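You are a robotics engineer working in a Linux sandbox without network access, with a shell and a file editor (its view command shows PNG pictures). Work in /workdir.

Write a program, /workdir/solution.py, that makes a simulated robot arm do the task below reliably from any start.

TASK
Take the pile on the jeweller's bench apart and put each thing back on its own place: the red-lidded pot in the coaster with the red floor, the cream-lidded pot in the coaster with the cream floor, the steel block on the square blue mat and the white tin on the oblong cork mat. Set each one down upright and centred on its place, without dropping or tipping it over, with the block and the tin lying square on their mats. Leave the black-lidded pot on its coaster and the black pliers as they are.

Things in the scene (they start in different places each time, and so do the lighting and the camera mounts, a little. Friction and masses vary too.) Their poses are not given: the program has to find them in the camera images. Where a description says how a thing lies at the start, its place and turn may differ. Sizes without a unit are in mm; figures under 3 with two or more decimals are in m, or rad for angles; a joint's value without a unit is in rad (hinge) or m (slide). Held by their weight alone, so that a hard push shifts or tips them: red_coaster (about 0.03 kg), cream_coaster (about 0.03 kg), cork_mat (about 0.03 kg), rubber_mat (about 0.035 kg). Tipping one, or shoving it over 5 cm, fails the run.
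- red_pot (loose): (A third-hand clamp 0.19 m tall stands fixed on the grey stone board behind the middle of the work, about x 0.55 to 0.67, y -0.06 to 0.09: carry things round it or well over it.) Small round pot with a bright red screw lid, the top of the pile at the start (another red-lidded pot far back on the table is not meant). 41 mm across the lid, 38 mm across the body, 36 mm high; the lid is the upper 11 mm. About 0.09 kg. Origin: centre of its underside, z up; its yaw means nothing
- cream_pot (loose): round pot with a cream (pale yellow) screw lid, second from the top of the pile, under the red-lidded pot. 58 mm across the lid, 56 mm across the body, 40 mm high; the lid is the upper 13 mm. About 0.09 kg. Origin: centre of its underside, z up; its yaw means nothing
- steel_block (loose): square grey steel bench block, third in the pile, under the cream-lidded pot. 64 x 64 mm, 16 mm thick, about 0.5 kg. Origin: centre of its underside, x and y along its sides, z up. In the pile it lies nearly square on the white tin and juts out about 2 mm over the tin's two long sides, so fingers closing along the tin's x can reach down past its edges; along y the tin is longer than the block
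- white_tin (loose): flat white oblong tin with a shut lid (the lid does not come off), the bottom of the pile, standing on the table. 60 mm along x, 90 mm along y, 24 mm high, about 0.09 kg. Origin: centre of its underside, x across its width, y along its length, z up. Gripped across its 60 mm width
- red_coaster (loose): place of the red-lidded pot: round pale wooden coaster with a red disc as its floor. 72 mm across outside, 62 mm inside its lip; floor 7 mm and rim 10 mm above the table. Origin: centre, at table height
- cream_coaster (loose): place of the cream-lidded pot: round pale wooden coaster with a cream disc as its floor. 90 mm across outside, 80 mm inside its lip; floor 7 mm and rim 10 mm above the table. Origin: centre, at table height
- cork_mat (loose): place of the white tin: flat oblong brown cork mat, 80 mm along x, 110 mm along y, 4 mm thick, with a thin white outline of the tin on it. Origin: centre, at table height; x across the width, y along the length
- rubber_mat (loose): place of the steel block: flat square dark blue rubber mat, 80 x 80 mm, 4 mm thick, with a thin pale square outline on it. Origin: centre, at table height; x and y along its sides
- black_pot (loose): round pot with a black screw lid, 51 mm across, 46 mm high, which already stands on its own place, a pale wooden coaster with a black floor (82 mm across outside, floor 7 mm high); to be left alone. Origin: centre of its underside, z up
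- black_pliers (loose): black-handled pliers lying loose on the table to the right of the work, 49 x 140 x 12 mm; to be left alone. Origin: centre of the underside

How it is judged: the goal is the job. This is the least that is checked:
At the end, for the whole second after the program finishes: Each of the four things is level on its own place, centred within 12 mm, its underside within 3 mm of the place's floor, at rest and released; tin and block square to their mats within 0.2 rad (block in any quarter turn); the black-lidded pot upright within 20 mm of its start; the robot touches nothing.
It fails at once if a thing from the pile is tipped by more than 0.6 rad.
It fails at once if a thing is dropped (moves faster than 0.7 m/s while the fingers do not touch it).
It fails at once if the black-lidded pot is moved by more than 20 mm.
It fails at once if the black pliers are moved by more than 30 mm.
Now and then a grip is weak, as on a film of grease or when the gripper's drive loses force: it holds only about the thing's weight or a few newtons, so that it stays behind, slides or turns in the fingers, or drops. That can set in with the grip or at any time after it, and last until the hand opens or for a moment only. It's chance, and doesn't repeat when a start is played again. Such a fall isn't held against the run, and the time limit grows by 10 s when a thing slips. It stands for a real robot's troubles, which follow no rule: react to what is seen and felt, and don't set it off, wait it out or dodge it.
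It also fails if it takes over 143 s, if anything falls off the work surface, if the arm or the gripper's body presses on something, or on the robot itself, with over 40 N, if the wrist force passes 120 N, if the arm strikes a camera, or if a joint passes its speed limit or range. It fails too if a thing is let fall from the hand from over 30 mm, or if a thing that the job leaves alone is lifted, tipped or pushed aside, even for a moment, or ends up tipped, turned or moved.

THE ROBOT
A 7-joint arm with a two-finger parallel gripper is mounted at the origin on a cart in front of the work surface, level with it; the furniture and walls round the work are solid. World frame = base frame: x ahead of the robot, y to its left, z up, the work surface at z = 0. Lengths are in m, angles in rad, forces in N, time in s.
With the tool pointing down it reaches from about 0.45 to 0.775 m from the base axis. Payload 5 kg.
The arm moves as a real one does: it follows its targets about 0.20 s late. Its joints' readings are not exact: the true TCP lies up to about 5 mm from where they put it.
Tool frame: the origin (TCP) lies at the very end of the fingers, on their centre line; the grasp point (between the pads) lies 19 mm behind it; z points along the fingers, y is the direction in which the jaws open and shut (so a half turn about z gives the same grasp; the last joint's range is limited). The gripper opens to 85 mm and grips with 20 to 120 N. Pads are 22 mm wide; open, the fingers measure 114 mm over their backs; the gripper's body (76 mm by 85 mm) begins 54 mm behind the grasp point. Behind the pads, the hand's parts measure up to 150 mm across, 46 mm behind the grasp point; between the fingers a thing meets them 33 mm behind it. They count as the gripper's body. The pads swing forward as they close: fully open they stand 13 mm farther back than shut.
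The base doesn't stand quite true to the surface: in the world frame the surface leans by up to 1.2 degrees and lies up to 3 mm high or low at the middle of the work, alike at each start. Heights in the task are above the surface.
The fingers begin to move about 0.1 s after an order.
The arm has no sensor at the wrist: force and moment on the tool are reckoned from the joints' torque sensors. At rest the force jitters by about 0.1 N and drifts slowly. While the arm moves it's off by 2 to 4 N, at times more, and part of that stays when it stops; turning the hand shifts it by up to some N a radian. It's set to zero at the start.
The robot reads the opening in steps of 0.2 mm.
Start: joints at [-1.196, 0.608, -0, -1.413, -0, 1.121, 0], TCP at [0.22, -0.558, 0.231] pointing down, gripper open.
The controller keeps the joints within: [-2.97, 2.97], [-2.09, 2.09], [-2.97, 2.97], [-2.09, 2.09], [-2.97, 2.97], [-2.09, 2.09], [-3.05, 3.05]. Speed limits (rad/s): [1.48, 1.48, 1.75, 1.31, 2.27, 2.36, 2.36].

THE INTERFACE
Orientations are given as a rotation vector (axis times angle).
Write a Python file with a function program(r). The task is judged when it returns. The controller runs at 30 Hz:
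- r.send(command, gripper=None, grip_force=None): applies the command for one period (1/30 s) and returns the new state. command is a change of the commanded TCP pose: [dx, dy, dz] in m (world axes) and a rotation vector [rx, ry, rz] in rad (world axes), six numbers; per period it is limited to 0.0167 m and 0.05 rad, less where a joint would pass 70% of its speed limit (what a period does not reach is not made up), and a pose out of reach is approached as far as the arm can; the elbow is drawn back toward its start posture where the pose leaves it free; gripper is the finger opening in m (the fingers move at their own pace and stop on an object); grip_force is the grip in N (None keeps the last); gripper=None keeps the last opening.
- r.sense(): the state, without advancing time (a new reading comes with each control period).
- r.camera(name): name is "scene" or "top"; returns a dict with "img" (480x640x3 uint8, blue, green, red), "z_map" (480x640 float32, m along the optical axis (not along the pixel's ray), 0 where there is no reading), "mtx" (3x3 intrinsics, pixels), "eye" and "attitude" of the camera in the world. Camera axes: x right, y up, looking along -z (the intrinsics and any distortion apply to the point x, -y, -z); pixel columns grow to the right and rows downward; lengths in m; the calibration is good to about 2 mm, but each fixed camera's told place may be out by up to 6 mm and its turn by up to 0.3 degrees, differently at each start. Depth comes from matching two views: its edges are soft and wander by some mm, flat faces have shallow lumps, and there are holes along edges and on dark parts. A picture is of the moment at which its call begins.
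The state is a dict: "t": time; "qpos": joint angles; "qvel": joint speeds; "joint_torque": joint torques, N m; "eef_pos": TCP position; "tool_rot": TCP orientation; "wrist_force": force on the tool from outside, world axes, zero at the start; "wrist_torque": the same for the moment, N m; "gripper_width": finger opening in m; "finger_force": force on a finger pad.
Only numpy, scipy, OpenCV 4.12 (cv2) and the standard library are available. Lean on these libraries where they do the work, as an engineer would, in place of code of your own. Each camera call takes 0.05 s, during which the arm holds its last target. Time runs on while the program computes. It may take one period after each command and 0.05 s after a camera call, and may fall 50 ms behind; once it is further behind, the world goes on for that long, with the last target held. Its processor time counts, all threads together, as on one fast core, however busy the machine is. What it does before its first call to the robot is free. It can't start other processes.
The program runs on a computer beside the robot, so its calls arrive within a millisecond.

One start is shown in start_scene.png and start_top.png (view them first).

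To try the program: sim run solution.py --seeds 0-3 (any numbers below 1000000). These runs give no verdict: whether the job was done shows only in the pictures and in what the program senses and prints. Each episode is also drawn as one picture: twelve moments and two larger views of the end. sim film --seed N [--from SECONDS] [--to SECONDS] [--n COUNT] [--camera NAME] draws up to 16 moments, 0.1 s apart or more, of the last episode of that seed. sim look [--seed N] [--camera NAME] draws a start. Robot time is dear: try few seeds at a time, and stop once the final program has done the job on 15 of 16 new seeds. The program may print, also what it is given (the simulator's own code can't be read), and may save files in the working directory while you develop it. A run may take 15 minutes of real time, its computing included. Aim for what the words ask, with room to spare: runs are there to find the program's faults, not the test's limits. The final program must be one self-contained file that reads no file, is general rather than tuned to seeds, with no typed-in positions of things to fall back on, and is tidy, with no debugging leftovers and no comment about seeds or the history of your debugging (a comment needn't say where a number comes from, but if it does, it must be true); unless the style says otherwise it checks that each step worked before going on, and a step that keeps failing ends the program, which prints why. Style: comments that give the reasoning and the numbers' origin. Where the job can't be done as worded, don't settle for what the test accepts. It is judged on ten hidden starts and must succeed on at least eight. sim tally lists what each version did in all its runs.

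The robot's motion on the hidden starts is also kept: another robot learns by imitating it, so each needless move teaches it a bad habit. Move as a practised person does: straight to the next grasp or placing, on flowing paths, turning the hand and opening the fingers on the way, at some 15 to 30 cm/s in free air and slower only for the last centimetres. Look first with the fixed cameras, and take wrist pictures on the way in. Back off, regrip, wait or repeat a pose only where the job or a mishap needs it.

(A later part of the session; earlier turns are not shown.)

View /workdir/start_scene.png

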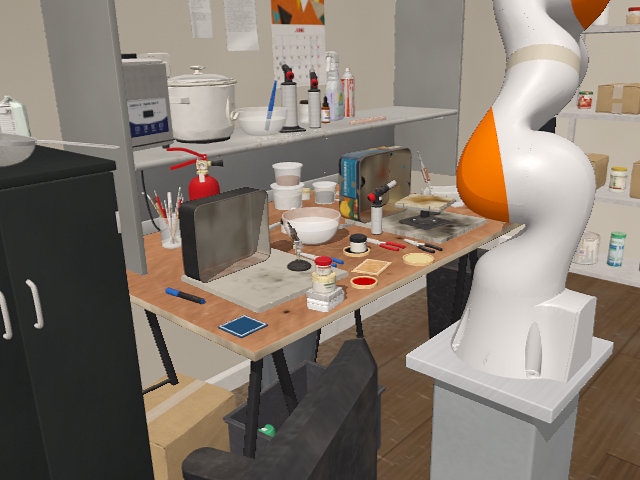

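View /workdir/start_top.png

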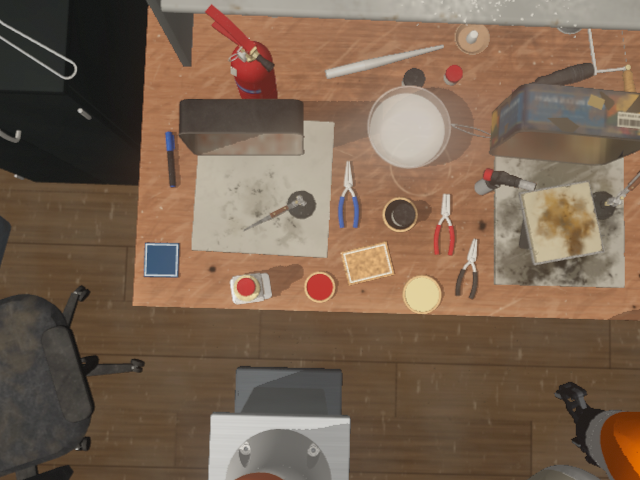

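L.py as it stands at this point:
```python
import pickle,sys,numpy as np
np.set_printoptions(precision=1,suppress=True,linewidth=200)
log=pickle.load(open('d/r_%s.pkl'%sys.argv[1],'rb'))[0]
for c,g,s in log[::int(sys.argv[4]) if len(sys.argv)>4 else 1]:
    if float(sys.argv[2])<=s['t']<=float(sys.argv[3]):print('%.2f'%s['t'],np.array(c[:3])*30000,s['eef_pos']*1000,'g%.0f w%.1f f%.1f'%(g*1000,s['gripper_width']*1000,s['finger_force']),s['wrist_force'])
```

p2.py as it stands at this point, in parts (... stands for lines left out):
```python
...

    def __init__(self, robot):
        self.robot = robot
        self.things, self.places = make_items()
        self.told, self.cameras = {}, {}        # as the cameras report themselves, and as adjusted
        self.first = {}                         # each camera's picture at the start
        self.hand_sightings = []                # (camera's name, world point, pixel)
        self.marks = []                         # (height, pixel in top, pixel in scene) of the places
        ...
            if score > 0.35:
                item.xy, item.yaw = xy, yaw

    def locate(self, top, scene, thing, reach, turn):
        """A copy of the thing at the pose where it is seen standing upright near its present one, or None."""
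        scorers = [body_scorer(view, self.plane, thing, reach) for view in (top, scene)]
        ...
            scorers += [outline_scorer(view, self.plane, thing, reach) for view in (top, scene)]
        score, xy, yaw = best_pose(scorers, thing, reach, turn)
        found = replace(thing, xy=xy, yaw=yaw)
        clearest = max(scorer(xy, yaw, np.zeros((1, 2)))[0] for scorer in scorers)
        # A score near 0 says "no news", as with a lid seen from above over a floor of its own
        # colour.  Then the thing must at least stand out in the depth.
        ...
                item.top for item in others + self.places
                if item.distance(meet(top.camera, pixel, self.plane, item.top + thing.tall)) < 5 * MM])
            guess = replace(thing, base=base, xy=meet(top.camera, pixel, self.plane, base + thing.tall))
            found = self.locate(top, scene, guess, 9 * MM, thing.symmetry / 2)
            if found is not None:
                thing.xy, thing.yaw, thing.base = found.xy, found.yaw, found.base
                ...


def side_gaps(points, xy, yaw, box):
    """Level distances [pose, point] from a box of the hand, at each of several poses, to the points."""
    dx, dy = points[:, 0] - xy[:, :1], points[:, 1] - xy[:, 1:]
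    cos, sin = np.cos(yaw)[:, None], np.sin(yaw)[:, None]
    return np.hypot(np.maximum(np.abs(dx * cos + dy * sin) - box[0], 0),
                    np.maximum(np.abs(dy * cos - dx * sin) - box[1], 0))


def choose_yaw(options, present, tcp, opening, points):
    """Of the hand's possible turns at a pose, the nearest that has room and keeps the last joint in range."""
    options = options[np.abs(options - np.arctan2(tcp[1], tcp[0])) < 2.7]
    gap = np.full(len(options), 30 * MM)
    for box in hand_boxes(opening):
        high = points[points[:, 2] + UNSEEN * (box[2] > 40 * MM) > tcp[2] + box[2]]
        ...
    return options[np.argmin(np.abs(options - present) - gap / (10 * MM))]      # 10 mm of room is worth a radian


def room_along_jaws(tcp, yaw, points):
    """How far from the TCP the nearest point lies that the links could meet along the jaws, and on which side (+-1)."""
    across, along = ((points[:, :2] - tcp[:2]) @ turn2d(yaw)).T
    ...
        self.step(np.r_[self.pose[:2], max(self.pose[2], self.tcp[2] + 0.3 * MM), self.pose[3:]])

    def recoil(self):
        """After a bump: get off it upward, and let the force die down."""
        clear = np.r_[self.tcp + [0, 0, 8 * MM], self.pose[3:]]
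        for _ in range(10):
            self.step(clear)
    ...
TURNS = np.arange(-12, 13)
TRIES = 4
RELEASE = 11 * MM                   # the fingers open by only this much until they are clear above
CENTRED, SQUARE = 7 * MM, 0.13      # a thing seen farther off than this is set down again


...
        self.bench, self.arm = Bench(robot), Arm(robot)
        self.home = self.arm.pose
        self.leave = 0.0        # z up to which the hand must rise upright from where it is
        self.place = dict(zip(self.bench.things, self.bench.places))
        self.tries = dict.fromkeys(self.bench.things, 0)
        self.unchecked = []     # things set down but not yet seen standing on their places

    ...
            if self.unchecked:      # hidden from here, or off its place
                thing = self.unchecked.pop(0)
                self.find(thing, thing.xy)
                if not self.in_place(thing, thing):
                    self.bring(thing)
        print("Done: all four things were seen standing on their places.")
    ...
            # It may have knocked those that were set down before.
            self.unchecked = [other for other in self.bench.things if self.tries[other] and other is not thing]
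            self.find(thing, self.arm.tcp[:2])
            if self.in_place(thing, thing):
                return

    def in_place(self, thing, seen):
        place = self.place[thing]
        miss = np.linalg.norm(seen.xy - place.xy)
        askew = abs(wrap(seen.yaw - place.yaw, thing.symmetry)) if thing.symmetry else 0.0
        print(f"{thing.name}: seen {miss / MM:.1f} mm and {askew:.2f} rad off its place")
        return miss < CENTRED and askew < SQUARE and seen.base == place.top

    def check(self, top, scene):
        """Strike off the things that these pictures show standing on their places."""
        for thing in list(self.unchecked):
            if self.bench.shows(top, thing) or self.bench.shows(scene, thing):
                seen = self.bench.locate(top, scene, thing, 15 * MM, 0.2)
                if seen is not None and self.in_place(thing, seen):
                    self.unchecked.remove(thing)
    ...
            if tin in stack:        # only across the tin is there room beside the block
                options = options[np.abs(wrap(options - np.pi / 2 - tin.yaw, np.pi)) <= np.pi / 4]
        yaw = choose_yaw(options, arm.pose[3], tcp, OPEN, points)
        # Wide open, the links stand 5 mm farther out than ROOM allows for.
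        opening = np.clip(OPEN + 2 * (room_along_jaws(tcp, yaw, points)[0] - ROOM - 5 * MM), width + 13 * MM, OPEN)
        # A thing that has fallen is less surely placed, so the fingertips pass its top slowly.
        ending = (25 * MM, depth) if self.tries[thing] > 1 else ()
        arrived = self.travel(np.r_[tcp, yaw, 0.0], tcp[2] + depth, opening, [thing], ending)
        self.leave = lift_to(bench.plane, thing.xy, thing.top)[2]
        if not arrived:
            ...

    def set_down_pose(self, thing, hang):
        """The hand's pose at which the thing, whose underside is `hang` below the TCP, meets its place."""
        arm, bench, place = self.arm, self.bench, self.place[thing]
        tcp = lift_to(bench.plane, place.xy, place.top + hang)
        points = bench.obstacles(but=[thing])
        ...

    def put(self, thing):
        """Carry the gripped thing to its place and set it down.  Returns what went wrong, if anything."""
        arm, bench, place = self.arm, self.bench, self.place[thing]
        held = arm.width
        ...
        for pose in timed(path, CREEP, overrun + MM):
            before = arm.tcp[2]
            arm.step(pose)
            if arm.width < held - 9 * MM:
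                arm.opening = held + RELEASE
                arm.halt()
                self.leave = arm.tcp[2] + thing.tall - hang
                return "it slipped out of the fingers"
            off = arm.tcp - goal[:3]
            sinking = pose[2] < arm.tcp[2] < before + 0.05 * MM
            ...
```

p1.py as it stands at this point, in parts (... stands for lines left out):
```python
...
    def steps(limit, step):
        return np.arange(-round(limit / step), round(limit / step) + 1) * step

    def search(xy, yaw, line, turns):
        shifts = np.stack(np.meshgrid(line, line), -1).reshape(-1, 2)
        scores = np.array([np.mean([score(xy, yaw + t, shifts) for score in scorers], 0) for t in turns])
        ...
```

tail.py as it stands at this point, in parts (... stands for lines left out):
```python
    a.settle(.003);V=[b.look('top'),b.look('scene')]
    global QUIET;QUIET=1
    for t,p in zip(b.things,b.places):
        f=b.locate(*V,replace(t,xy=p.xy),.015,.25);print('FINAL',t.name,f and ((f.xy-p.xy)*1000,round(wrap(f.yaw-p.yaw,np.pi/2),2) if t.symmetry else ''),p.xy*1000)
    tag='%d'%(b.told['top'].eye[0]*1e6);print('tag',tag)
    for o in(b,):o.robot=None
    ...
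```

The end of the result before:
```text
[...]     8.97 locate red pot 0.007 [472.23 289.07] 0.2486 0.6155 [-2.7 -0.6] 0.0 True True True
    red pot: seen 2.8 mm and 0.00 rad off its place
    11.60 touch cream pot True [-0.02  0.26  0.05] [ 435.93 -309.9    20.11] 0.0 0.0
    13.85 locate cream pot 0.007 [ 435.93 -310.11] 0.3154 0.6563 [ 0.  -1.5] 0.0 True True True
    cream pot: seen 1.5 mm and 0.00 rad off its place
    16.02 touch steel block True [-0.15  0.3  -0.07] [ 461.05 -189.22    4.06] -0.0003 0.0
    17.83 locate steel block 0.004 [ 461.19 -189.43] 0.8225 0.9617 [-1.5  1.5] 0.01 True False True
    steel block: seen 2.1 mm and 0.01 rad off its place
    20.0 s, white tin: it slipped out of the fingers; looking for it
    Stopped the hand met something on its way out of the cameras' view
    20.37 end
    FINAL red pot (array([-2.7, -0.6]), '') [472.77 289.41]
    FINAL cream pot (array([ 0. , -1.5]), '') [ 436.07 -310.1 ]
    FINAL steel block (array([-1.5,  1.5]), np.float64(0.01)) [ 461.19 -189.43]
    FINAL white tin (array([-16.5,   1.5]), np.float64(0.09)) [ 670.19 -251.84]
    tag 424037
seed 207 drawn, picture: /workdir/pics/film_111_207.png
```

```bash
cd /workdir; for s in 201 203 204 207; do python3 -c "
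import cv2,glob
im=cv2.imread(glob.glob('pics/film_*_$s.png')[0]);h=im.shape[0];cv2.imwrite('/tmp/e$s.png',cv2.resize(np:=im[h-300:h-130,100:1120],None,fx=1.9,fy=1.9,interpolation=cv2.INTER_CUBIC))"; done; python3 -c "
import cv2,numpy as np
cv2.imwrite('a.png',np.vstack([cv2.imread('/tmp/e%d.png'%s) for s in(201,203,204,207)]))"; python3 L.py 424037 19.75 20.4; python3 L.py 452262 4.75 5.25
```

View /workdir/a.png

```text
19.77 [ 22.5 -14.  -80.4] [ 649.1 -239.3   44.3] g63 w63.0 f0.0 [-2.1 -2.1  0.2]
19.80 [ 14.4  -9.  -70.7] [ 653.1 -241.8   42.6] g0 w63.0 f0.0 [-1.5 -1.9 -0.1]
19.83 [  9.6  -6.  -61.5] [ 656.4 -243.9   40.6] g0 w63.0 f0.0 [-1.5 -2.3 -1.1]
19.87 [  6.6  -4.1 -53.3] [ 659.  -245.6   38.5] g0 w63.0 f0.0 [-2.1 -1.9 -0.9]
19.90 [  4.7  -2.9 -46.2] [ 661.1 -247.    36.2] g0 w59.5 f0.0 [-1.8 -1.5 -1.2]
19.93 [  3.4  -2.1 -39.6] [ 662.8 -248.1   34.1] g0 w54.8 f0.0 [-1.9 -1.9 -1.1]
19.97 [  2.6  -1.6 -34.4] [ 664.  -248.8   32. ] g0 w49.9 f23.3 [-19.3   3.1  39.5]
20.00 [  0.    0.  318.4] [ 665.2 -249.6   31. ] g70 w45.1 f51.2 [-37.8   8.4 100.9]
20.03 [-1.3 -0.4 47.1] [ 666.5 -250.4   30.8] g70 w40.2 f59.5 [-41.6   8.9 117.7]
20.07 [-42.9  30.5 147.1] [ 667.5 -251.    31.1] g70 w35.1 f44.8 [-31.9   5.4  88.5]
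20.10 [0. 0. 0.] [ 668.7 -251.3   31.7] g70 w38.6 f19.6 [10.   2.4 37.5]
20.13 [0. 0. 0.] [ 669.2 -251.3   32.6] g70 w43.3 f7.2 [ 4.1 -2.6 12.3]
20.17 [0. 0. 0.] [ 668.3 -251.    33.2] g70 w48.4 f0.3 [-2.9 -1.2 -1.3]
20.20 [0. 0. 0.] [ 667.4 -250.8   33.9] g70 w53.2 f0.0 [-3.4 -1.  -2.2]
20.23 [0. 0. 0.] [ 667.  -250.7   34.8] g70 w58.3 f0.0 [-3.3 -1.  -1.4]
20.27 [0. 0. 0.] [ 666.9 -250.6   35.7] g70 w63.0 f0.0 [-3.1 -0.7 -1.1]
20.30 [0. 0. 0.] [ 666.8 -250.6   36.5] g70 w67.9 f0.0 [-3.  -0.5 -0.9]
20.33 [0. 0. 0.] [ 666.8 -250.5   37.1] g70 w69.8 f0.0 [-2.7 -0.2 -1.1]
20.37 [0. 0. 0.] [ 666.7 -250.5   37.6] g70 w69.9 f0.0 [-2.5 -0.4 -1.5]
20.40 [ 0.  -0.  47.5] [ 666.7 -250.5   37.9] g85 w69.9 f0.0 [-2.4 -0.5 -1.5]
4.77 [ -6.7  38.5 -99.6] [452. -30.  67.] g44 w42.1 f0.0 [ 0.2  2.4 -0.6]
4.80 [ -4.4  25.2 -88.6] [450.9 -24.6  63.4] g44 w43.8 f0.0 [ 0.8  2.5 -1.7]
4.83 [ -2.9  16.7 -77.5] [450.  -20.   59.9] g44 w44.0 f0.0 [ 0.1  2.8 -1.4]
4.87 [ -1.9  11.2 -67.2] [449.3 -16.3  56.4] g0 w44.0 f0.0 [-0.3  2.4 -1.4]
4.90 [ -1.4   7.8 -58.2] [448.6 -13.3  53. ] g0 w44.0 f0.0 [-0.2  2.1 -1.7]
4.93 [ -1.    5.6 -50.2] [448.1 -10.9  49.9] g0 w44.0 f0.0 [-0.2  1.3 -0.9]
4.97 [ -0.7   4.1 -43.6] [447.8  -9.   47. ] g0 w40.4 f0.0 [ 0.1  0.6 -1. ]
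5.00 [ -0.5   2.9 -37. ] [447.5  -7.5  44.3] g0 w35.8 f20.7 [ 0.9 -4.5 35.3]
5.03 [  0.    0.  377.3] [448.2  -6.8  42.5] g50 w34.8 f49.4 [-0.8 -9.2 89.4]
5.12 [ 0.  0. 30.] [449.3  -5.3  41.3] g50 w36.2 f25.7 [ 7.1 -5.9 49. ]
5.15 [ 0.  0. 30.] [448.7  -4.7  41.5] g50 w40.7 f10.6 [ 3.  -3.5 20.3]
5.18 [0. 0. 0.] [447.7  -4.2  42. ] g50 w45.6 f2.2 [ 0.1 -0.6  3.7]
5.22 [0. 0. 0.] [446.9  -3.8  42.6] g50 w49.1 f1.2 [ 0.2 -0.1  2.1]
5.25 [ -3.3 -16.9  40.9] [446.6  -3.5  43.4] g85 w49.6 f0.2 [ 0.3  0.2 -0. ]
```

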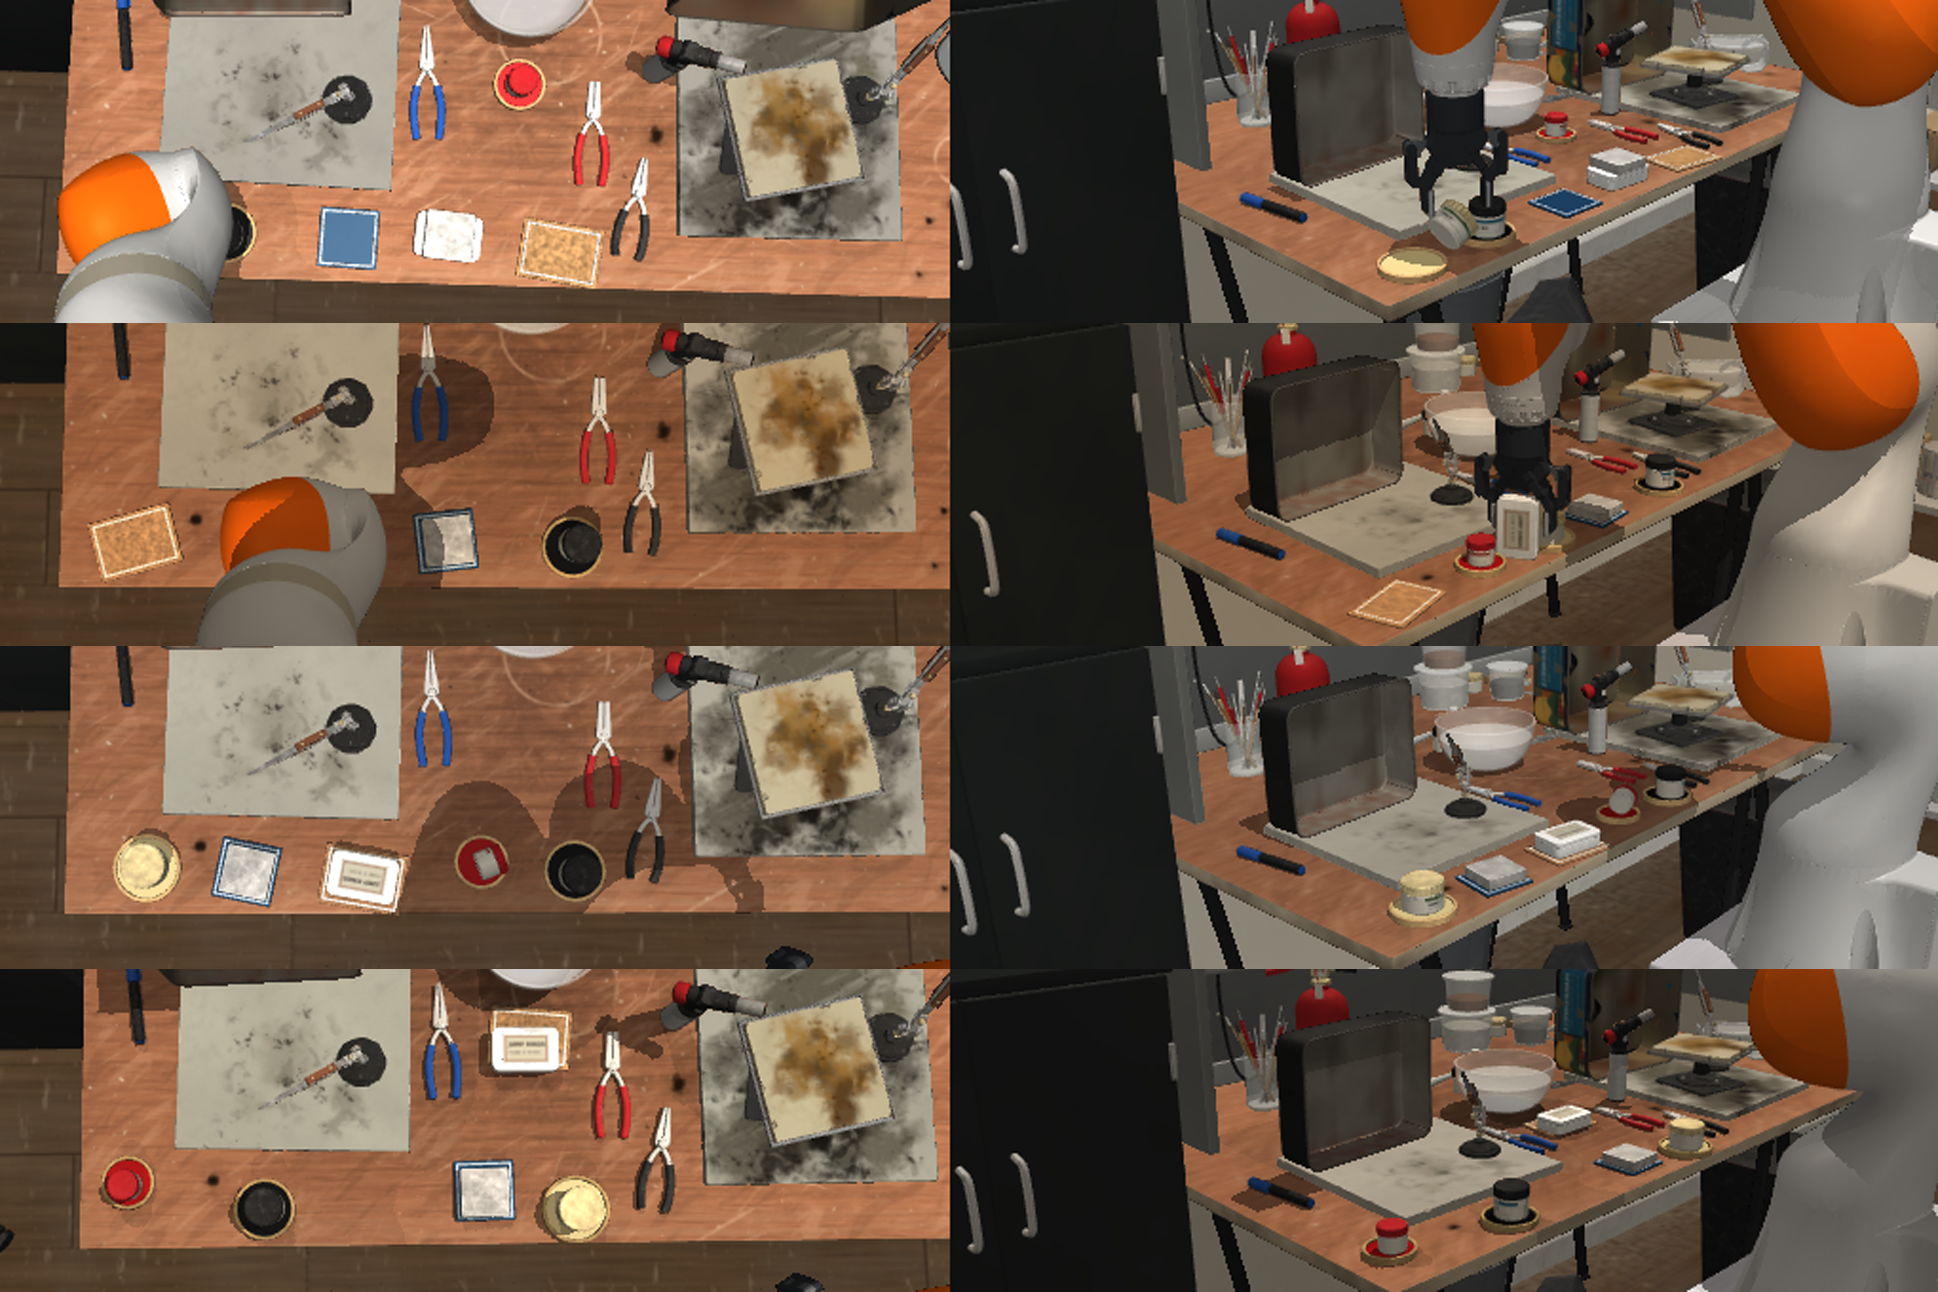

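```bash
cd /workdir; python3 - <<'E'
s=open('p2.py').read()
a=s.index("        clearest = max(");b=s.index("    def search(")
s=s[:a]+'''        LOG("locate", thing.name, thing.base, thing.xy * 1000, score, (xy - thing.xy) * 1000, yaw - thing.yaw, self.shows(top, found), self.shows(scene, found))
        # Upright and in free view a thing scored 0.75 and more, toppled ones under 0.25.
        if score > 0.4:
            return found
        # On its own place less must do: the hand may hide it from one camera, and a lid seen from above
        # over a floor of its own colour scores 0.  It must show well in one view, or stand out in the depth.
        place = self.places[self.things.index(thing)] if thing in self.things else None
        return None

'''+s[b:]
# cleaner form of the same rule
a=s.index("        # Upright and in free view");b=s.index("    def search(")
s=s[:a]+'''        # Upright and in free view, things scored 0.7 and more; toppled ones scored under 0.25.
        if score > 0.4:
            return found
        if score < -0.1 or place.distance(xy) > 0:
            return None
        # On its own place less must do: the hand may hide it from one camera, and a lid seen from above
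        # over a floor of its own colour scores 0.  It must show well in one view, or stand out in the depth.
        clearest = max(scorer(xy, yaw, np.zeros((1, 2)))[0] for scorer in scorers)
        middle = lift_to(self.plane, xy + 0.3 * found.outline(24)[0][None], thing.base + thing.tall / 2)
        risen = self.shows(top, found) and np.mean(top.sample(middle)[1] > self.depth_bias) > 0.5
        return found if clearest > 0.25 or risen else None

'''+s[b:]
s=s.replace("def locate(self, top, scene, thing, reach, turn):","def locate(self, top, scene, thing, place, reach, turn):")
s=s.replace("self.locate(top, scene, guess, 9 * MM,","self.locate(top, scene, guess, self.place[thing], 12 * MM,").replace("self.bench.locate(top, scene, thing, 15","self.bench.locate(top, scene, thing, self.bench.place[thing], 15")
s=s.replace("        self.things, self.places = make_items()\n","        self.things, self.places = make_items()\n        self.place = dict(zip(self.things, self.places))\n")
s=s.replace("        self.place = dict(zip(self.bench.things, self.bench.places))\n","").replace("        place = self.place[thing]\n","        place = self.bench.place[thing]\n").replace("self.bench, self.place[thing]","self.bench, self.bench.place[thing]")
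a=s.index("    gap = np.full(len(options)");b=s.index("def room_along_jaws")
s=s[:a]+'''    cost = np.abs(options - present)
    for box in hand_boxes(opening):
        high = points[points[:, 2] + UNSEEN * (box[2] > 40 * MM) > tcp[2] + box[2]]
        gap = side_gaps(high, np.tile(tcp[:2], (len(options), 1)), options, box).min(1, initial=25 * MM)
        cost -= gap / (10 * MM)         # up to 25 mm, each 10 mm of room is worth a radian's turn
    return options[cost.argmin()]


'''+s[b:]
s=s.replace('''    """Level distances [pose, point] from a box of the hand, at each of several poses, to the points."""''','''    """Level distances [pose, point] from a box of the hand, at each of several poses, to the points; negative inside."""''')
s=s.replace('''    return np.hypot(np.maximum(np.abs(dx * cos + dy * sin) - box[0], 0),
                    np.maximum(np.abs(dy * cos - dx * sin) - box[1], 0))''','''    across, along = np.abs(dx * cos + dy * sin) - box[0], np.abs(dy * cos - dx * sin) - box[1]
    return np.hypot(np.maximum(across, 0), np.maximum(along, 0)) + np.minimum(np.maximum(across, along), 0)''')
a=s.index("        # Wide open, the links stand");b=s.index("        arrived = self.travel(")
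s=s[:a]+'''        room = room_along_jaws(tcp, yaw, points)[0]
        # Wide open, the links stand 5 mm farther out than ROOM allows for.
        opening = np.clip(OPEN + 2 * (room - ROOM - 5 * MM), width + 13 * MM, OPEN)
        ending = ()
        if self.tries[thing] > 1:
            if thing.symmetry and room < ROOM - 14 * MM:
                raise Failure(f"the {thing.name} lies too close to something tall to be gripped again")
            # A fallen thing is less surely placed, so the fingertips pass its top, and any close neighbour's, slowly.
            close = side_gaps(points, tcp[None, :2], np.array([yaw]), hand_boxes(opening)[0])[0] < MARGIN
            ending = (25 * MM, (points[close, 2] - tcp[2]).max(initial=depth))
'''+s[b:]
s=s.replace('''            if arm.width < held - 9 * MM:
                arm.opening = held + RELEASE
                arm.halt()
                self.leave = arm.tcp[2] + thing.tall - hang
''','''            # Little finger force alone is no loss, as a weak grip may still hold: the fingers must have closed in.
            if arm.width < held - (3 if arm.state["finger_force"] < 0.1 else 8) * MM:
                arm.opening = held + RELEASE
                self.leave = arm.tcp[2] + thing.tall - hang
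                arm.recoil()
''')
s=s.replace('''        """After a bump: get off it upward, and let the force die down."""
        clear = np.r_[self.tcp + [0, 0, 8 * MM], self.pose[3:]]''','''        """After a bump or a loss: stop, get off upward, and let the force die down."""
        clear = np.r_[self.pose[:2], max(self.pose[2], self.tcp[2] + 10 * MM), self.pose[3:]]''')
s=s.replace("CENTRED, SQUARE = 7 * MM","CENTRED, SQUARE = 8 * MM")
s=s.replace("self.in_place(thing, thing)","self.in_place(thing)").replace('''    def in_place(self, thing, seen):
        place = self.bench.place[thing]
''','''    def in_place(self, thing, seen=None):
        """Whether the thing, or a new sighting of it, stands centred and square on its place."""
        seen, place = seen or thing, self.bench.place[thing]
''').replace("seen.base == place.top","abs(seen.base - place.top) < MM")
open('p2.py','w').write(s)
s=open('tail.py').read()
s=s.replace("replace(t,xy=p.xy),.015","replace(t,xy=p.xy),p,.015")
open('tail.py','w').write(s)
E
cat p1.py p2.py tail.py > dev.py; cat p1.py p2.py | grep -v '^ *LOG(' > solution.py; python3 -m pyflakes solution.py; awk 'length>120{print FILENAME": "FNR": "length}' solution.py; cat solution.py
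```

```text
solution.py: 268: 124
solution.py: 532: 121
solution.py: 654: 121
solution.py: 696: 125
solution.py: 736: 121
solution.py: 849: 121
"""Unstack the pile on the jeweller's bench and put each thing on its own place.

Seeing.  The top camera finds things and places: roughly by colour, then finely by fitting
their known outlines.  The stated errors of cameras and arm add up to more than the 10 mm
that the open fingers have on either side of the block, so both cameras are tied to the arm's
own readings by fitting the hand's silhouette, at the start and on the way to the pile.

Moving.  Each move is one rounded arc, as low as the things under it allow.  Each step is
checked by feel (opening, touch-down height) and by sight; a thing that slips is looked for
and picked up again.

Lengths are in m.  "height" is above the bench's surface, "z" is the world's coordinate.
"""
from dataclasses import dataclass, replace

import cv2
import numpy as np
from scipy.ndimage import gaussian_filter1d
from scipy.optimize import least_squares
from scipy.spatial import ConvexHull
from scipy.spatial.transform import Rotation

cv2.setNumThreads(1)        # all threads' time is charged, so more of them gain nothing
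MM = 0.001


class Failure(Exception):
    """The job cannot go on; the message says why."""


def turn2d(yaw):
    return np.array([[np.cos(yaw), -np.sin(yaw)], [np.sin(yaw), np.cos(yaw)]])


def wrap(angle, period):
    """The equivalent angle nearest to zero."""
    return (angle + period / 2) % period - period / 2


# ---------------------------------------------------------------- things and places

@dataclass(eq=False)
class Item:
    """An upright prism with rounded corners (a disc if they meet), and where it stands."""
    name: str
    half: tuple             # half sizes along its x and y
    corner: float           # corner radius
    tall: float             # to its top; for a place, to the floor that things stand on
    cue: str                # what marks its outline in a picture
    symmetry: float = 0.0   # the turn that maps it onto itself, 0 if round
    band: float = 0.0       # depth of the side that shows under the top as part of the outline
    xy: np.ndarray = None
    yaw: float = 0.0
    base: float = 0.0       # height of its underside

    @property
    def top(self):
        return self.base + self.tall

    def outline(self, count=72):
        """Evenly spaced points round it and their outward normals, in its own frame."""
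        angle = (np.arange(64) + 0.5) * np.pi / 32
        ray = np.c_[np.cos(angle), np.sin(angle)]
        ring = np.sign(ray) * (np.array(self.half) - self.corner) + self.corner * ray
        ring, ray = np.vstack([ring, ring[:1]]), np.vstack([ray, ray[:1]])
        run = np.r_[0, np.cumsum(np.linalg.norm(np.diff(ring, axis=0), axis=1))]
        at = np.linspace(0, run[-1], count, endpoint=False)
        return [np.c_[np.interp(at, run, v[:, 0]), np.interp(at, run, v[:, 1])] for v in (ring, ray)]

    def distance(self, xy):
        """Signed distance of points from its footprint (negative inside)."""
        q = np.abs((xy - self.xy) @ turn2d(self.yaw)) - (np.array(self.half) - self.corner)
        return np.linalg.norm(np.maximum(q, 0), axis=-1) + np.minimum(q.max(-1), 0) - self.corner


def disc(name, across, tall, cue, band):
    return Item(name, (across / 2 * MM,) * 2, across / 2 * MM, tall * MM, cue, band=band * MM)


def oblong(name, x, y, corner, tall, cue):
    return Item(name, (x / 2 * MM, y / 2 * MM), corner * MM, tall * MM, cue,
                symmetry=np.pi / 2 if x == y else np.pi)


def make_items():
    """The pile from the top down, and each thing's place.

    Sizes are the task's; corner radii and the mats' drawn outlines (which are what is
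    fitted) were measured in the top camera's pictures.  The red coaster is fitted by its floor,
    whose near edge is hidden by the lip 3 mm above it: hence the negative band.  The cream
    one's floor looks much like its rim, so it is fitted by its outside.
    """
    things = [disc("red pot", 41, 36, "red", 11), disc("cream pot", 58, 40, "cream", 13),
              oblong("steel block", 64, 64, 2, 16, "edge"), oblong("white tin", 60, 90, 8, 24, "edge")]
    places = [disc("red coaster", 62, 7, "red", -3), disc("cream coaster", 90, 7, "cream", 7),
              oblong("blue mat", 72, 72, 1, 4, "line"), oblong("cork mat", 70, 100, 1, 4, "line")]
    return things, places


# ---------------------------------------------------------------- pictures

@dataclass
class Camera:
    mtx: np.ndarray
    eye: np.ndarray
    rot: np.ndarray         # columns: the camera's axes in the world

    def corrected(self, fix, twist):
        """This camera shifted by fix[:3], turned by fix[3:], then swung about the base's axis."""
        own, swing = Rotation.from_rotvec([fix[3:], [0, 0, twist]]).as_matrix()
        return Camera(self.mtx, swing @ (self.eye + fix[:3]), swing @ own @ self.rot)

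    def project(self, points):
        q = (points - self.eye) @ self.rot
        return q[..., :2] / q[..., 2:] * [-self.mtx[0, 0], self.mtx[1, 1]] + self.mtx[:2, 2]

    def rays(self, pixels):
        """World directions through pixels, of unit length along the optical axis."""
        q = (pixels - self.mtx[:2, 2]) / [self.mtx[0, 0], -self.mtx[1, 1]]
        return np.concatenate([q, -np.ones_like(q[..., :1])], -1) @ self.rot.T


@dataclass
class View:
    camera: Camera
    img: np.ndarray
    depth: np.ndarray
    first: np.ndarray       # this camera's picture at the start

    def sample(self, points):
        """At a 2-D array of world points: the colour, and how far in front of each the seen surface lies (or nan)."""
        pixels = self.camera.project(points).astype(np.float32)
        depth = cv2.remap(self.depth, pixels, None, cv2.INTER_NEAREST)
        front = np.where(depth > 0, (self.camera.eye - points) @ self.camera.rot[:, 2] - depth, np.nan)
        return cv2.remap(self.img, pixels, None, cv2.INTER_LINEAR), front.astype(np.float32)

    def cloud(self, step=2):
        """World points of every step-th pixel with a depth reading, and those pixels' colours."""
        row, col = np.nonzero(self.depth[::step, ::step])
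        row, col = row * step, col * step
        points = self.camera.eye + self.camera.rays(np.c_[col, row]) * self.depth[row, col, None]
        return points, self.img[row, col]


def lift_to(plane, xy, height=0.0):
    """World points at a height above the plane z = a x + b y + c."""
    return np.concatenate([xy, (xy @ plane[:2] + plane[2] + height)[..., None]], -1)


def meet(camera, pixel, plane, height):
    """Where a pixel's ray comes down to a height above the plane."""
    ray, normal = camera.rays(pixel), np.r_[-plane[:2], 1.0]
    return (camera.eye + ray * (plane[2] + height - camera.eye @ normal) / (ray @ normal))[:2]


def hues(img):
    """log(red/green) and log(green/blue): a shadow scales all channels alike and drops out."""
    log = np.log(img.astype(np.float32) + 4)
    return log[..., 2] - log[..., 1], log[..., 1] - log[..., 0]


ZOOM = 3        # patches are enlarged so that fits resolve a fraction of a pixel (2.3 mm)


def patch(img, low, high, zoom=ZOOM):
    """An enlarged patch, and the image pixel that the patch's pixel (0, 0) lies at."""
    low = np.floor(low)
    size = (np.ceil(high) - low).astype(int) + 1
    cut = cv2.getRectSubPix(img, tuple(size.tolist()), tuple(low + (size - 1) / 2))
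    return cv2.resize(cut, None, fx=zoom, fy=zoom, interpolation=cv2.INTER_CUBIC), low - 0.5 + 0.5 / zoom


def fill_hull(canvas, pixels, value):
    cv2.fillConvexPoly(canvas, cv2.convexHull(np.round(pixels * 16).astype(np.int32)), value, shift=4)


def cue_maps(img, cue):
    """Maps of how clearly an outline runs through each pixel, and in which direction.

    "red" and "cream" give the vector along which that colour ends (two maps).  "edge" (any
    change of colour) and "line" (a thin pale stroke) have no sign, so they give a symmetric
    tensor (three maps).  All level off towards 1 with contrast, so that a whole faint
    outline beats part of a strong one.
    """
    def gradient(picture):
        picture = cv2.GaussianBlur(picture, (0, 0), 0.5 * ZOOM)
        return [cv2.Sobel(picture, -1, i, 1 - i, scale=ZOOM / 8) for i in (1, 0)]

    if cue in ("red", "cream"):
        redder, yellower = hues(img)        # each is cut off at about the wood's own value
        parts = gradient(-np.clip(redder, 0.45, 1) if cue == "red" else -np.maximum(yellower - redder, -0.05))
        size = cv2.magnitude(*parts) + 0.05
    elif cue == "edge":
        gx, gy = gradient(np.log(img.astype(np.float32) + 8))
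        parts = [cv2.transform(g, np.ones((1, 3))) for g in (gx * gx, gx * gy, gy * gy)]
        size = (np.sqrt(parts[0] + parts[2]) + 0.12) ** 2
    else:           # blue sets the pale lines off best, from cork and from dark rubber alike
        blue = cv2.GaussianBlur(np.log(img[..., 0].astype(np.float32) + 8), (0, 0), 0.5 * ZOOM)
        parts = [cv2.Sobel(blue, -1, i, 2 - i, scale=-ZOOM ** 2 / 4) for i in (2, 1, 0)]
        size = np.abs(parts[0] + parts[2]) + 0.25
    return cv2.merge([p / size for p in parts])


def window(camera, plane, item, reach):
    """The corners of the pixels that the item can cover within reach, and its pixels' shift per metre of x and y."""
    pixel = camera.project(lift_to(plane, item.xy, item.top))
    jacobian = (camera.project(lift_to(plane, item.xy + MM * np.eye(2), item.top)) - pixel) / MM
    span = (np.hypot(*item.half) + reach + item.tall / 2) * np.abs(jacobian).sum(0).max() + 4
    return pixel - span, pixel + span, jacobian


def outline_scorer(view, plane, item, reach):
    """A function (xy, yaw, shifts of xy) -> how well the item's outline fits this view, up to 1."""
    camera = view.camera
    ring, normals = item.outline()
    low, high, jacobian = window(camera, plane, item, reach)
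    img, origin = patch(view.img, low, high)
    maps = cue_maps(img, item.cue)

    def scores(xy, yaw, shifts):
        out = normals @ turn2d(yaw).T
        height = item.top - item.band * (out @ (camera.eye[:2] - xy) > 0)
        at = camera.project(lift_to(plane, xy + ring @ turn2d(yaw).T, height))
        n = out @ np.linalg.inv(jacobian).T
        n /= np.linalg.norm(n, axis=1, keepdims=True)
        weight = n if maps.shape[2] == 2 else np.c_[n[:, 0] ** 2, 2 * n[:, 0] * n[:, 1], n[:, 1] ** 2]
        where = ((at - origin) * ZOOM).astype(np.float32) + (shifts @ jacobian * ZOOM).astype(np.float32)[:, None]
        values = cv2.remap(maps, where, None, cv2.INTER_LINEAR)
        return values.reshape(len(shifts), -1) @ weight.ravel().astype(np.float32) / len(ring)

    return scores


def share_of(img, colour):
    """From 0 to 1, how much of each pixel is red, cream or grey; the ramps lie between these and the wood."""
    redder, yellower = hues(img)
    if colour == "red":
        return np.clip((redder - 0.5) / 0.3, 0, 1)
    if colour == "cream":
        return np.clip((yellower - redder - 0.02) / 0.08, 0, 1)
    return np.clip((0.34 - cv2.magnitude(redder, yellower)) / 0.2, 0, 1)


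def body_scorer(view, plane, item, reach):
    """Like outline_scorer, for the thing's whole silhouette: a coloured lid, if any, on a grey or white body.

    On its place a thing's outline runs close to lines and colours like its own.  So a pixel
    counts for the thing only if it has the thing's colour and did not have it in the first
    picture, and counts against it if it has not.  Black parts and nearer things are left out.
    """
    camera = view.camera
    ring = item.outline(32)[0]
    low, high, jacobian = window(camera, plane, item, reach)
    (img, origin), old = patch(view.img, low, high), patch(view.first, low, high)[0]
    depth = cv2.resize(patch(view.depth, low, high, zoom=1)[0], img.shape[1::-1], interpolation=cv2.INTER_NEAREST)
    distance = (camera.eye - lift_to(plane, item.xy, item.top)) @ camera.rot[:, 2]
    clear = (img.max(2) > 70) & ~((depth > 0) & (depth < distance - 90 * MM))
    parts = [("grey", item.base, item.top - item.band)] + [(item.cue, item.top - item.band, item.top)] * (item.band > 0)
    evidence = []
    for colour, _, _ in parts:
        now = share_of(img, colour)
        evidence.append(clear * (now * (1 - share_of(old, colour)) - (1 - now)))

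    def scores(xy, yaw, shifts):
        rim = xy + ring @ turn2d(yaw).T
        labels = np.zeros(img.shape[:2], np.uint8)
        for label, (_, *heights) in enumerate(parts, 1):        # from the bottom up: the lid hides the body
            fill_hull(labels, (camera.project(np.vstack([lift_to(plane, rim, h) for h in heights])) - origin) * ZOOM, label)
        x, y, w, h = cv2.boundingRect(labels)
        total = sum(cv2.matchTemplate(e, np.float32(labels[y:y + h, x:x + w] == label), cv2.TM_CCORR)
                    for label, e in enumerate(evidence, 1))
        where = ([x, y] + shifts @ jacobian * ZOOM).astype(np.float32)[None]
        return cv2.remap(total, where, None, cv2.INTER_LINEAR, borderValue=-labels.size)[0] / np.count_nonzero(labels)

    return scores


def best_pose(scorers, item, reach, turn):
    """The best (mean score, xy, yaw) within reach and turn of the item's present pose; ties go to the nearest."""
    def steps(limit, step):
        return np.arange(-round(limit / step), round(limit / step) + 1) * step

    def search(xy, yaw, line, turns):
        shifts = np.stack(np.meshgrid(line, line), -1).reshape(-1, 2)
        scores = np.array([np.mean([score(xy, yaw + t, shifts) for score in scorers], 0) for t in turns])
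        pull = 0.5 * np.linalg.norm(xy + shifts - item.xy, axis=1) + yaw_pull * np.abs(yaw + turns - item.yaw)[:, None]
        i, j = np.unravel_index((scores - pull).argmax(), scores.shape)
        return float(scores[i, j]), xy + shifts[j], yaw + turns[i]

    turn = turn if item.symmetry else 0.0
    yaw_pull = 0.1 if turn < item.symmetry / 2 else 0.0     # a search all round has no yaw to favour
    _, xy, yaw = search(item.xy, item.yaw, steps(reach, 1.5 * MM), steps(turn, 0.05))
    return search(xy, yaw, steps(1.5 * MM, 0.3 * MM), steps(min(turn, 0.04), 0.01))


def fit_outline(view, plane, item, reach, turn=0.0):
    return best_pose([outline_scorer(view, plane, item, reach)], item, reach, turn)


# ---------------------------------------------------------------- the hand as a calibration mark

# The dark parts of one half of the open hand, measured in the scene camera's pictures: for
# each, its half thickness and its corners (along the jaws, back from the TCP), in mm.
HAND_PARTS = [
    (15, [(0, 125), (37, 122), (42, 105), (34, 88), (25, 76), (15, 73), (0, 73)]),     # palm
    (13, [(57, 112), (67, 112), (74, 62), (62, 60)]),                                  # outer link
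    (19, [(34, 88), (53, 64), (44, 56), (22, 78)]),                                    # inner link
    (13, [(74, 62), (55, 53), (44, 52), (50, 66), (62, 66)]),                          # knuckle
< truncated lines 315-787 >
... np.arctan2(axes[1, 0], axes[0, 0]), 0.0]
        self.opening = OPEN
        self.pushes = []        # the latest upward forces on the tool

    @property
    def tcp(self):
        return np.array(self.state["eef_pos"])

    @property
    def width(self):
        return self.state["gripper_width"]

    def step(self, pose=None, grip_force=None):
        pose = self.pose if pose is None else pose
        attitude = Rotation.from_euler("xz", [np.pi + pose[4], pose[3]])
        move = pose[:3] - self.pose[:3]
        move *= min(1, 16 * MM / (np.linalg.norm(move) + 1e-9))
        self.state = self.robot.send([*move, *(attitude * self.attitude.inv()).as_rotvec()],
                                     gripper=self.opening, grip_force=grip_force)
        self.pose, self.attitude = np.r_[self.pose[:3] + move, pose[3:]], attitude
        self.pushes = self.pushes[-9:] + [self.state["wrist_force"][2]]

    def felt(self, force):
        """Whether the upward force has just risen by this much; only a rise tells, as the reading's zero wanders."""
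        return self.pushes[-1] - np.median(self.pushes) > force

    def halt(self):
        """Take back the lead that the command has downward, so that the arm stops sinking."""
        self.step(np.r_[self.pose[:2], max(self.pose[2], self.tcp[2] + 0.3 * MM), self.pose[3:]])

    def recoil(self):
        """After a bump or a loss: stop, get off upward, and let the force die down."""
        clear = np.r_[self.pose[:2], max(self.pose[2], self.tcp[2] + 10 * MM), self.pose[3:]]
        for _ in range(10):
            self.step(clear)

    def settle(self, within):
        """Wait for the lagging arm to come this close to its command.  False if it meets something or stays off."""
        goal = self.pose
        for waited in range(50):
            if np.linalg.norm(self.tcp - goal[:3]) < within:
                return True
            if waited == 20:        # four lags on: the controller has dropped a part of the command
                self.pose = np.r_[self.tcp, goal[3:]]
                self.attitude = Rotation.from_rotvec(self.state["tool_rot"])
            self.step(goal)
            if self.felt(BUMP):
                break
        self.recoil()
        return False

    def fingers(self, opening):
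        """Move the fingers, and wait until they have arrived or are stopped."""
        self.opening = opening
        widths, rest = [], np.median(self.pushes)
        for _ in range(40):
            # The pads swing forward as they close: give way if that presses them on something.
            self.step(self.pose + [0, 0, MM * (min(self.pushes[-2:]) > rest + 2.5 * BUMP), 0, 0])
            widths.append(self.width)
            if abs(self.width - opening) < 2 * MM or (len(widths) > 5 and np.ptp(widths[-3:]) < 0.3 * MM):
                break


# ---------------------------------------------------------------- the job

# Per thing: how far below its top the fingertips reach, and the grip in N.  The tips stay
# above its underside, so they touch neither what it lies on nor its place.  The grips hold
# many times the weight, yet would let it slide before a bump could overload the wrist.
GRASPS = {"red pot": (22 * MM, 25), "cream pot": (23 * MM, 25), "steel block": (12 * MM, 40), "white tin": (16 * MM, 30)}
TURNS = np.arange(-12, 13)
TRIES = 4
RELEASE = 11 * MM                   # the fingers open by only this much until they are clear above
CENTRED, SQUARE = 8 * MM, 0.13      # a thing seen farther off than this is set down again


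class Job:
    def __init__(self, robot):
        self.bench, self.arm = Bench(robot), Arm(robot)
        self.home = self.arm.pose
        self.leave = 0.0        # z up to which the hand must rise upright from where it is
        self.tries = dict.fromkeys(self.bench.things, 0)
        self.unchecked = []     # things set down but not yet seen standing on their places

    def run(self):
        self.bench.survey()
        for thing in self.bench.things:
            self.bring(thing)
        while self.unchecked:
            self.withdraw()
            self.check(self.bench.look("top"), self.bench.look("scene"))
            if self.unchecked:      # hidden from here, or off its place
                thing = self.unchecked.pop(0)
                self.find(thing, thing.xy)
                if not self.in_place(thing):
                    self.bring(thing)
        print("Done: all four things were seen standing on their places.")

    def bring(self, thing):
        """Move a thing to its place, looking for it again after each mishap."""
        while True:
            self.tries[thing] += 1
            if self.tries[thing] > TRIES:
                raise Failure(f"the {thing.name} is not on its place after {TRIES} tries")
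            mishap = self.pick(thing) or self.put(thing)
            if not mishap:
                self.unchecked.append(thing)
                return
            print(f"{self.arm.state['t']:.1f} s, {thing.name}: {mishap}; looking for it")
            # It may have knocked those that were set down before.
            self.unchecked = [other for other in self.bench.things if self.tries[other] and other is not thing]
            self.find(thing, self.arm.tcp[:2])
            if self.in_place(thing):
                return

    def in_place(self, thing, seen=None):
        """Whether the thing, or a new sighting of it, stands centred and square on its place."""
        seen, place = seen or thing, self.bench.place[thing]
        miss = np.linalg.norm(seen.xy - place.xy)
        askew = abs(wrap(seen.yaw - place.yaw, thing.symmetry)) if thing.symmetry else 0.0
        print(f"{thing.name}: seen {miss / MM:.1f} mm and {askew:.2f} rad off its place")
        return miss < CENTRED and askew < SQUARE and abs(seen.base - place.top) < MM

    def check(self, top, scene):
        """Strike off the things that these pictures show standing on their places."""
        for thing in list(self.unchecked):
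            if self.bench.shows(top, thing) or self.bench.shows(scene, thing):
                seen = self.bench.locate(top, scene, thing, self.bench.place[thing], 15 * MM, 0.2)
                if seen is not None and self.in_place(thing, seen):
                    self.unchecked.remove(thing)

    def travel(self, goal, arrive=0.0, opening=OPEN, but=(), ending=()):
        """Move the empty hand to a pose, opening it on the way.  False if it bumps into something."""
        arm = self.arm
        path = plan_arc(arm.pose, goal, self.leave, arrive, hand_boxes(opening), self.bench.obstacles(but))
        for pose in timed(path, *ending):
            if arm.tcp[2] > self.leave - 5 * MM or np.linalg.norm(arm.tcp[:2] - path[0, :2]) > 10 * MM:
                arm.opening = opening
            arm.step(pose)
            if arm.felt(BUMP):
                arm.recoil()
                return False
        self.leave = 0.0
        return arm.settle(2 * MM)

    def find(self, thing, near):
        """Swing the arm out of both cameras' way, to the right of where the thing should be, and look for it."""
        bearing = max(np.arctan2(near[1], near[0]) - 0.6, -1.2)
        aside = np.array([0.45 * np.cos(bearing), 0.45 * np.sin(bearing), 0.16])
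        for spot in (aside, self.home[:3]):         # from the start pose all the bench is seen
            facing = np.arctan2(spot[1], spot[0])
            if not self.travel(np.r_[spot, np.clip(self.arm.pose[3], facing - 2.6, facing + 2.6), 0.0]):
                raise Failure("the hand met something on its way out of the cameras' view")
            if self.bench.search(thing):
                return
        raise Failure(f"the {thing.name} is not to be seen standing upright within reach")

    def pick(self, thing):
        """Go to the thing and grip it across its x.  Returns what went wrong, if anything."""
        arm, bench = self.arm, self.bench
        depth, force = GRASPS[thing.name]
        width = 2 * thing.half[0]
        tcp = lift_to(bench.plane, thing.xy, thing.top - depth - pad_rise(width))
        stack = [other for other in bench.things if other.distance(thing.xy) < 0]
        points = bench.obstacles(but=stack)
        options = arm.pose[3] + TURNS * np.pi / 12
        if thing.symmetry:
            options = thing.yaw + np.pi / 2 + TURNS * thing.symmetry
            tin = bench.things[-1]
            if tin in stack:        # only across the tin is there room beside the block
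                options = options[np.abs(wrap(options - np.pi / 2 - tin.yaw, np.pi)) <= np.pi / 4]
        yaw = choose_yaw(options, arm.pose[3], tcp, OPEN, points)
        room = room_along_jaws(tcp, yaw, points)[0]
        # Wide open, the links stand 5 mm farther out than ROOM allows for.
        opening = np.clip(OPEN + 2 * (room - ROOM - 5 * MM), width + 13 * MM, OPEN)
        ending = ()
        if self.tries[thing] > 1:
            if thing.symmetry and room < ROOM - 14 * MM:
                raise Failure(f"the {thing.name} lies too close to something tall to be gripped again")
            # A fallen thing is less surely placed, so the fingertips pass its top, and any close neighbour's, slowly.
            close = side_gaps(points, tcp[None, :2], np.array([yaw]), hand_boxes(opening)[0])[0] < MARGIN
            ending = (25 * MM, (points[close, 2] - tcp[2]).max(initial=depth))
        arrived = self.travel(np.r_[tcp, yaw, 0.0], tcp[2] + depth, opening, [thing], ending)
        self.leave = lift_to(bench.plane, thing.xy, thing.top)[2]
        if not arrived:
            return "the open fingers did not get down round it"

        # The hand is open and still: the moment for pictures.  They are worked on while the fingers close.
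        state, scene = bench.robot.sense(), bench.look("scene")
        arm.opening = 0.0
        arm.step(grip_force=force)
        if self.tries[thing] == 1:
            if self.unchecked:
                self.check(bench.look("top"), scene)
            if opening == OPEN and thing.base > 20 * MM:        # lower down, its neighbours hide the fingers
                bench.calibrate("scene", sight_hand(scene, state))
        arm.fingers(0.0)
        if not -5 * MM < arm.width - width < 3 * MM:        # a good grip reads up to 2.5 mm under the size
            gripped = arm.width
            arm.fingers(opening)
            return f"the fingers stopped at {gripped / MM:.0f} mm"
        return None

    def set_down_pose(self, thing, hang):
        """The hand's pose at which the thing, whose underside is `hang` below the TCP, meets its place."""
        arm, bench, place = self.arm, self.bench, self.bench.place[thing]
        tcp = lift_to(bench.plane, place.xy, place.top + hang)
        points = bench.obstacles(but=[thing])
        options = (place.yaw + np.pi / 2 + TURNS * thing.symmetry if thing.symmetry
                   else arm.pose[3] + TURNS * np.pi / 12)
        yaw = choose_yaw(options, arm.pose[3], tcp, arm.width + RELEASE, points)
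        across, along = turn2d(yaw).T
        # The jaws have centred it one way; the other way it sits where it was seen.
        tcp[:2] -= across * ((thing.xy - arm.tcp[:2]) @ turn2d(arm.pose[3])[:, 0])

        # The tin has only one grip.  If its mat lies too near the bowl for the links, the hand leans
        # away about the tin's near lower edge, which draws the links back 70 mm a radian; at 0.25 rad
        # they also rise over the rim.
        room, side = room_along_jaws(tcp, yaw, points)
        lean = side * np.clip((ROOM - room) / (70 * MM), 0, 0.25) if thing.symmetry else 0.0
        from_edge = np.array([side * thing.half[0], hang])
        shift, rise = turn2d(lean) @ from_edge - from_edge
        return np.r_[tcp[:2] + shift * along, tcp[2] + rise, yaw, lean]

    def put(self, thing):
        """Carry the gripped thing to its place and set it down.  Returns what went wrong, if anything."""
        arm, bench, place = self.arm, self.bench, self.bench.place[thing]
        held = arm.width
        hang = arm.tcp[2] - lift_to(bench.plane, thing.xy, thing.base)[2]
        goal = self.set_down_pose(thing, hang)
        overrun = 9 * MM        # aimed this far below the expected floor; the touch ends the move
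        boxes = hand_boxes(held) + [(thing.half[1], thing.half[0], -hang)]
        path = plan_arc(arm.pose, goal - [0, 0, overrun, 0, 0], arm.pose[2] + 20 * MM, goal[2] + 15 * MM,
                        boxes, bench.obstacles(but=[thing]))
        touched = False
        for pose in timed(path, CREEP, overrun + MM):
            before = arm.tcp[2]
            arm.step(pose)
            # Little finger force alone is no loss, as a weak grip may still hold: the fingers must have closed in.
            if arm.width < held - (3 if arm.state["finger_force"] < 0.1 else 8) * MM:
                arm.opening = held + RELEASE
                self.leave = arm.tcp[2] + thing.tall - hang
                arm.recoil()
                return "it slipped out of the fingers"
            off = arm.tcp - goal[:3]
            sinking = pose[2] < arm.tcp[2] < before + 0.05 * MM
            # In the slow last stretch the force reading is steady to about 1 N.
            if sinking and np.linalg.norm(off[:2]) < 15 * MM and arm.felt(2.5 if off[2] < 15 * MM else 6):
                touched = True
                break

        thing.xy, thing.base, thing.yaw = place.xy, place.top, goal[3] - np.pi / 2
        self.let_go(held, gently=abs(goal[4]) > 0.02)
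        self.leave = lift_to(bench.plane, thing.xy, thing.top)[2]
        if not touched:
            return "it was not felt to meet its place"
        if off[2] > 8 * MM:
            return f"it met its place {off[2] / MM:.0f} mm early, so it has shifted in the fingers"
        return None

    def let_go(self, held, gently):
        arm = self.arm
        arm.opening = held + (MM if gently else RELEASE)
        arm.halt()
        if gently:      # a thing that stands on one edge is let down between the slowly parting pads
            for extra in np.linspace(MM, RELEASE, 14):
                arm.opening = held + extra
                arm.step()
        # While the fingers open, look at the thing that this one has uncovered.
        following = next((thing for thing, tries in self.tries.items() if not tries), None)
        if following is not None:
            self.bench.update(self.bench.look("top"), following, 4 * MM, 0.1)
        arm.fingers(held + RELEASE)

    def withdraw(self):
        """Rise off the last thing, far enough for the scene camera to see past the fingers."""
        start = self.arm.pose
        if start[2] < 0.1:
            line = np.array([start, np.r_[start[:2], 0.05, start[3:]], np.r_[start[:2], 0.11, start[3], 0.0]])
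            for pose in timed(rounded(line, 5 * MM, MM)):
                self.arm.step(pose)
            self.arm.settle(8 * MM)


def program(r):
    try:
        Job(r).run()
    except Failure as failure:
        print(f"Stopped: {failure}.")
```

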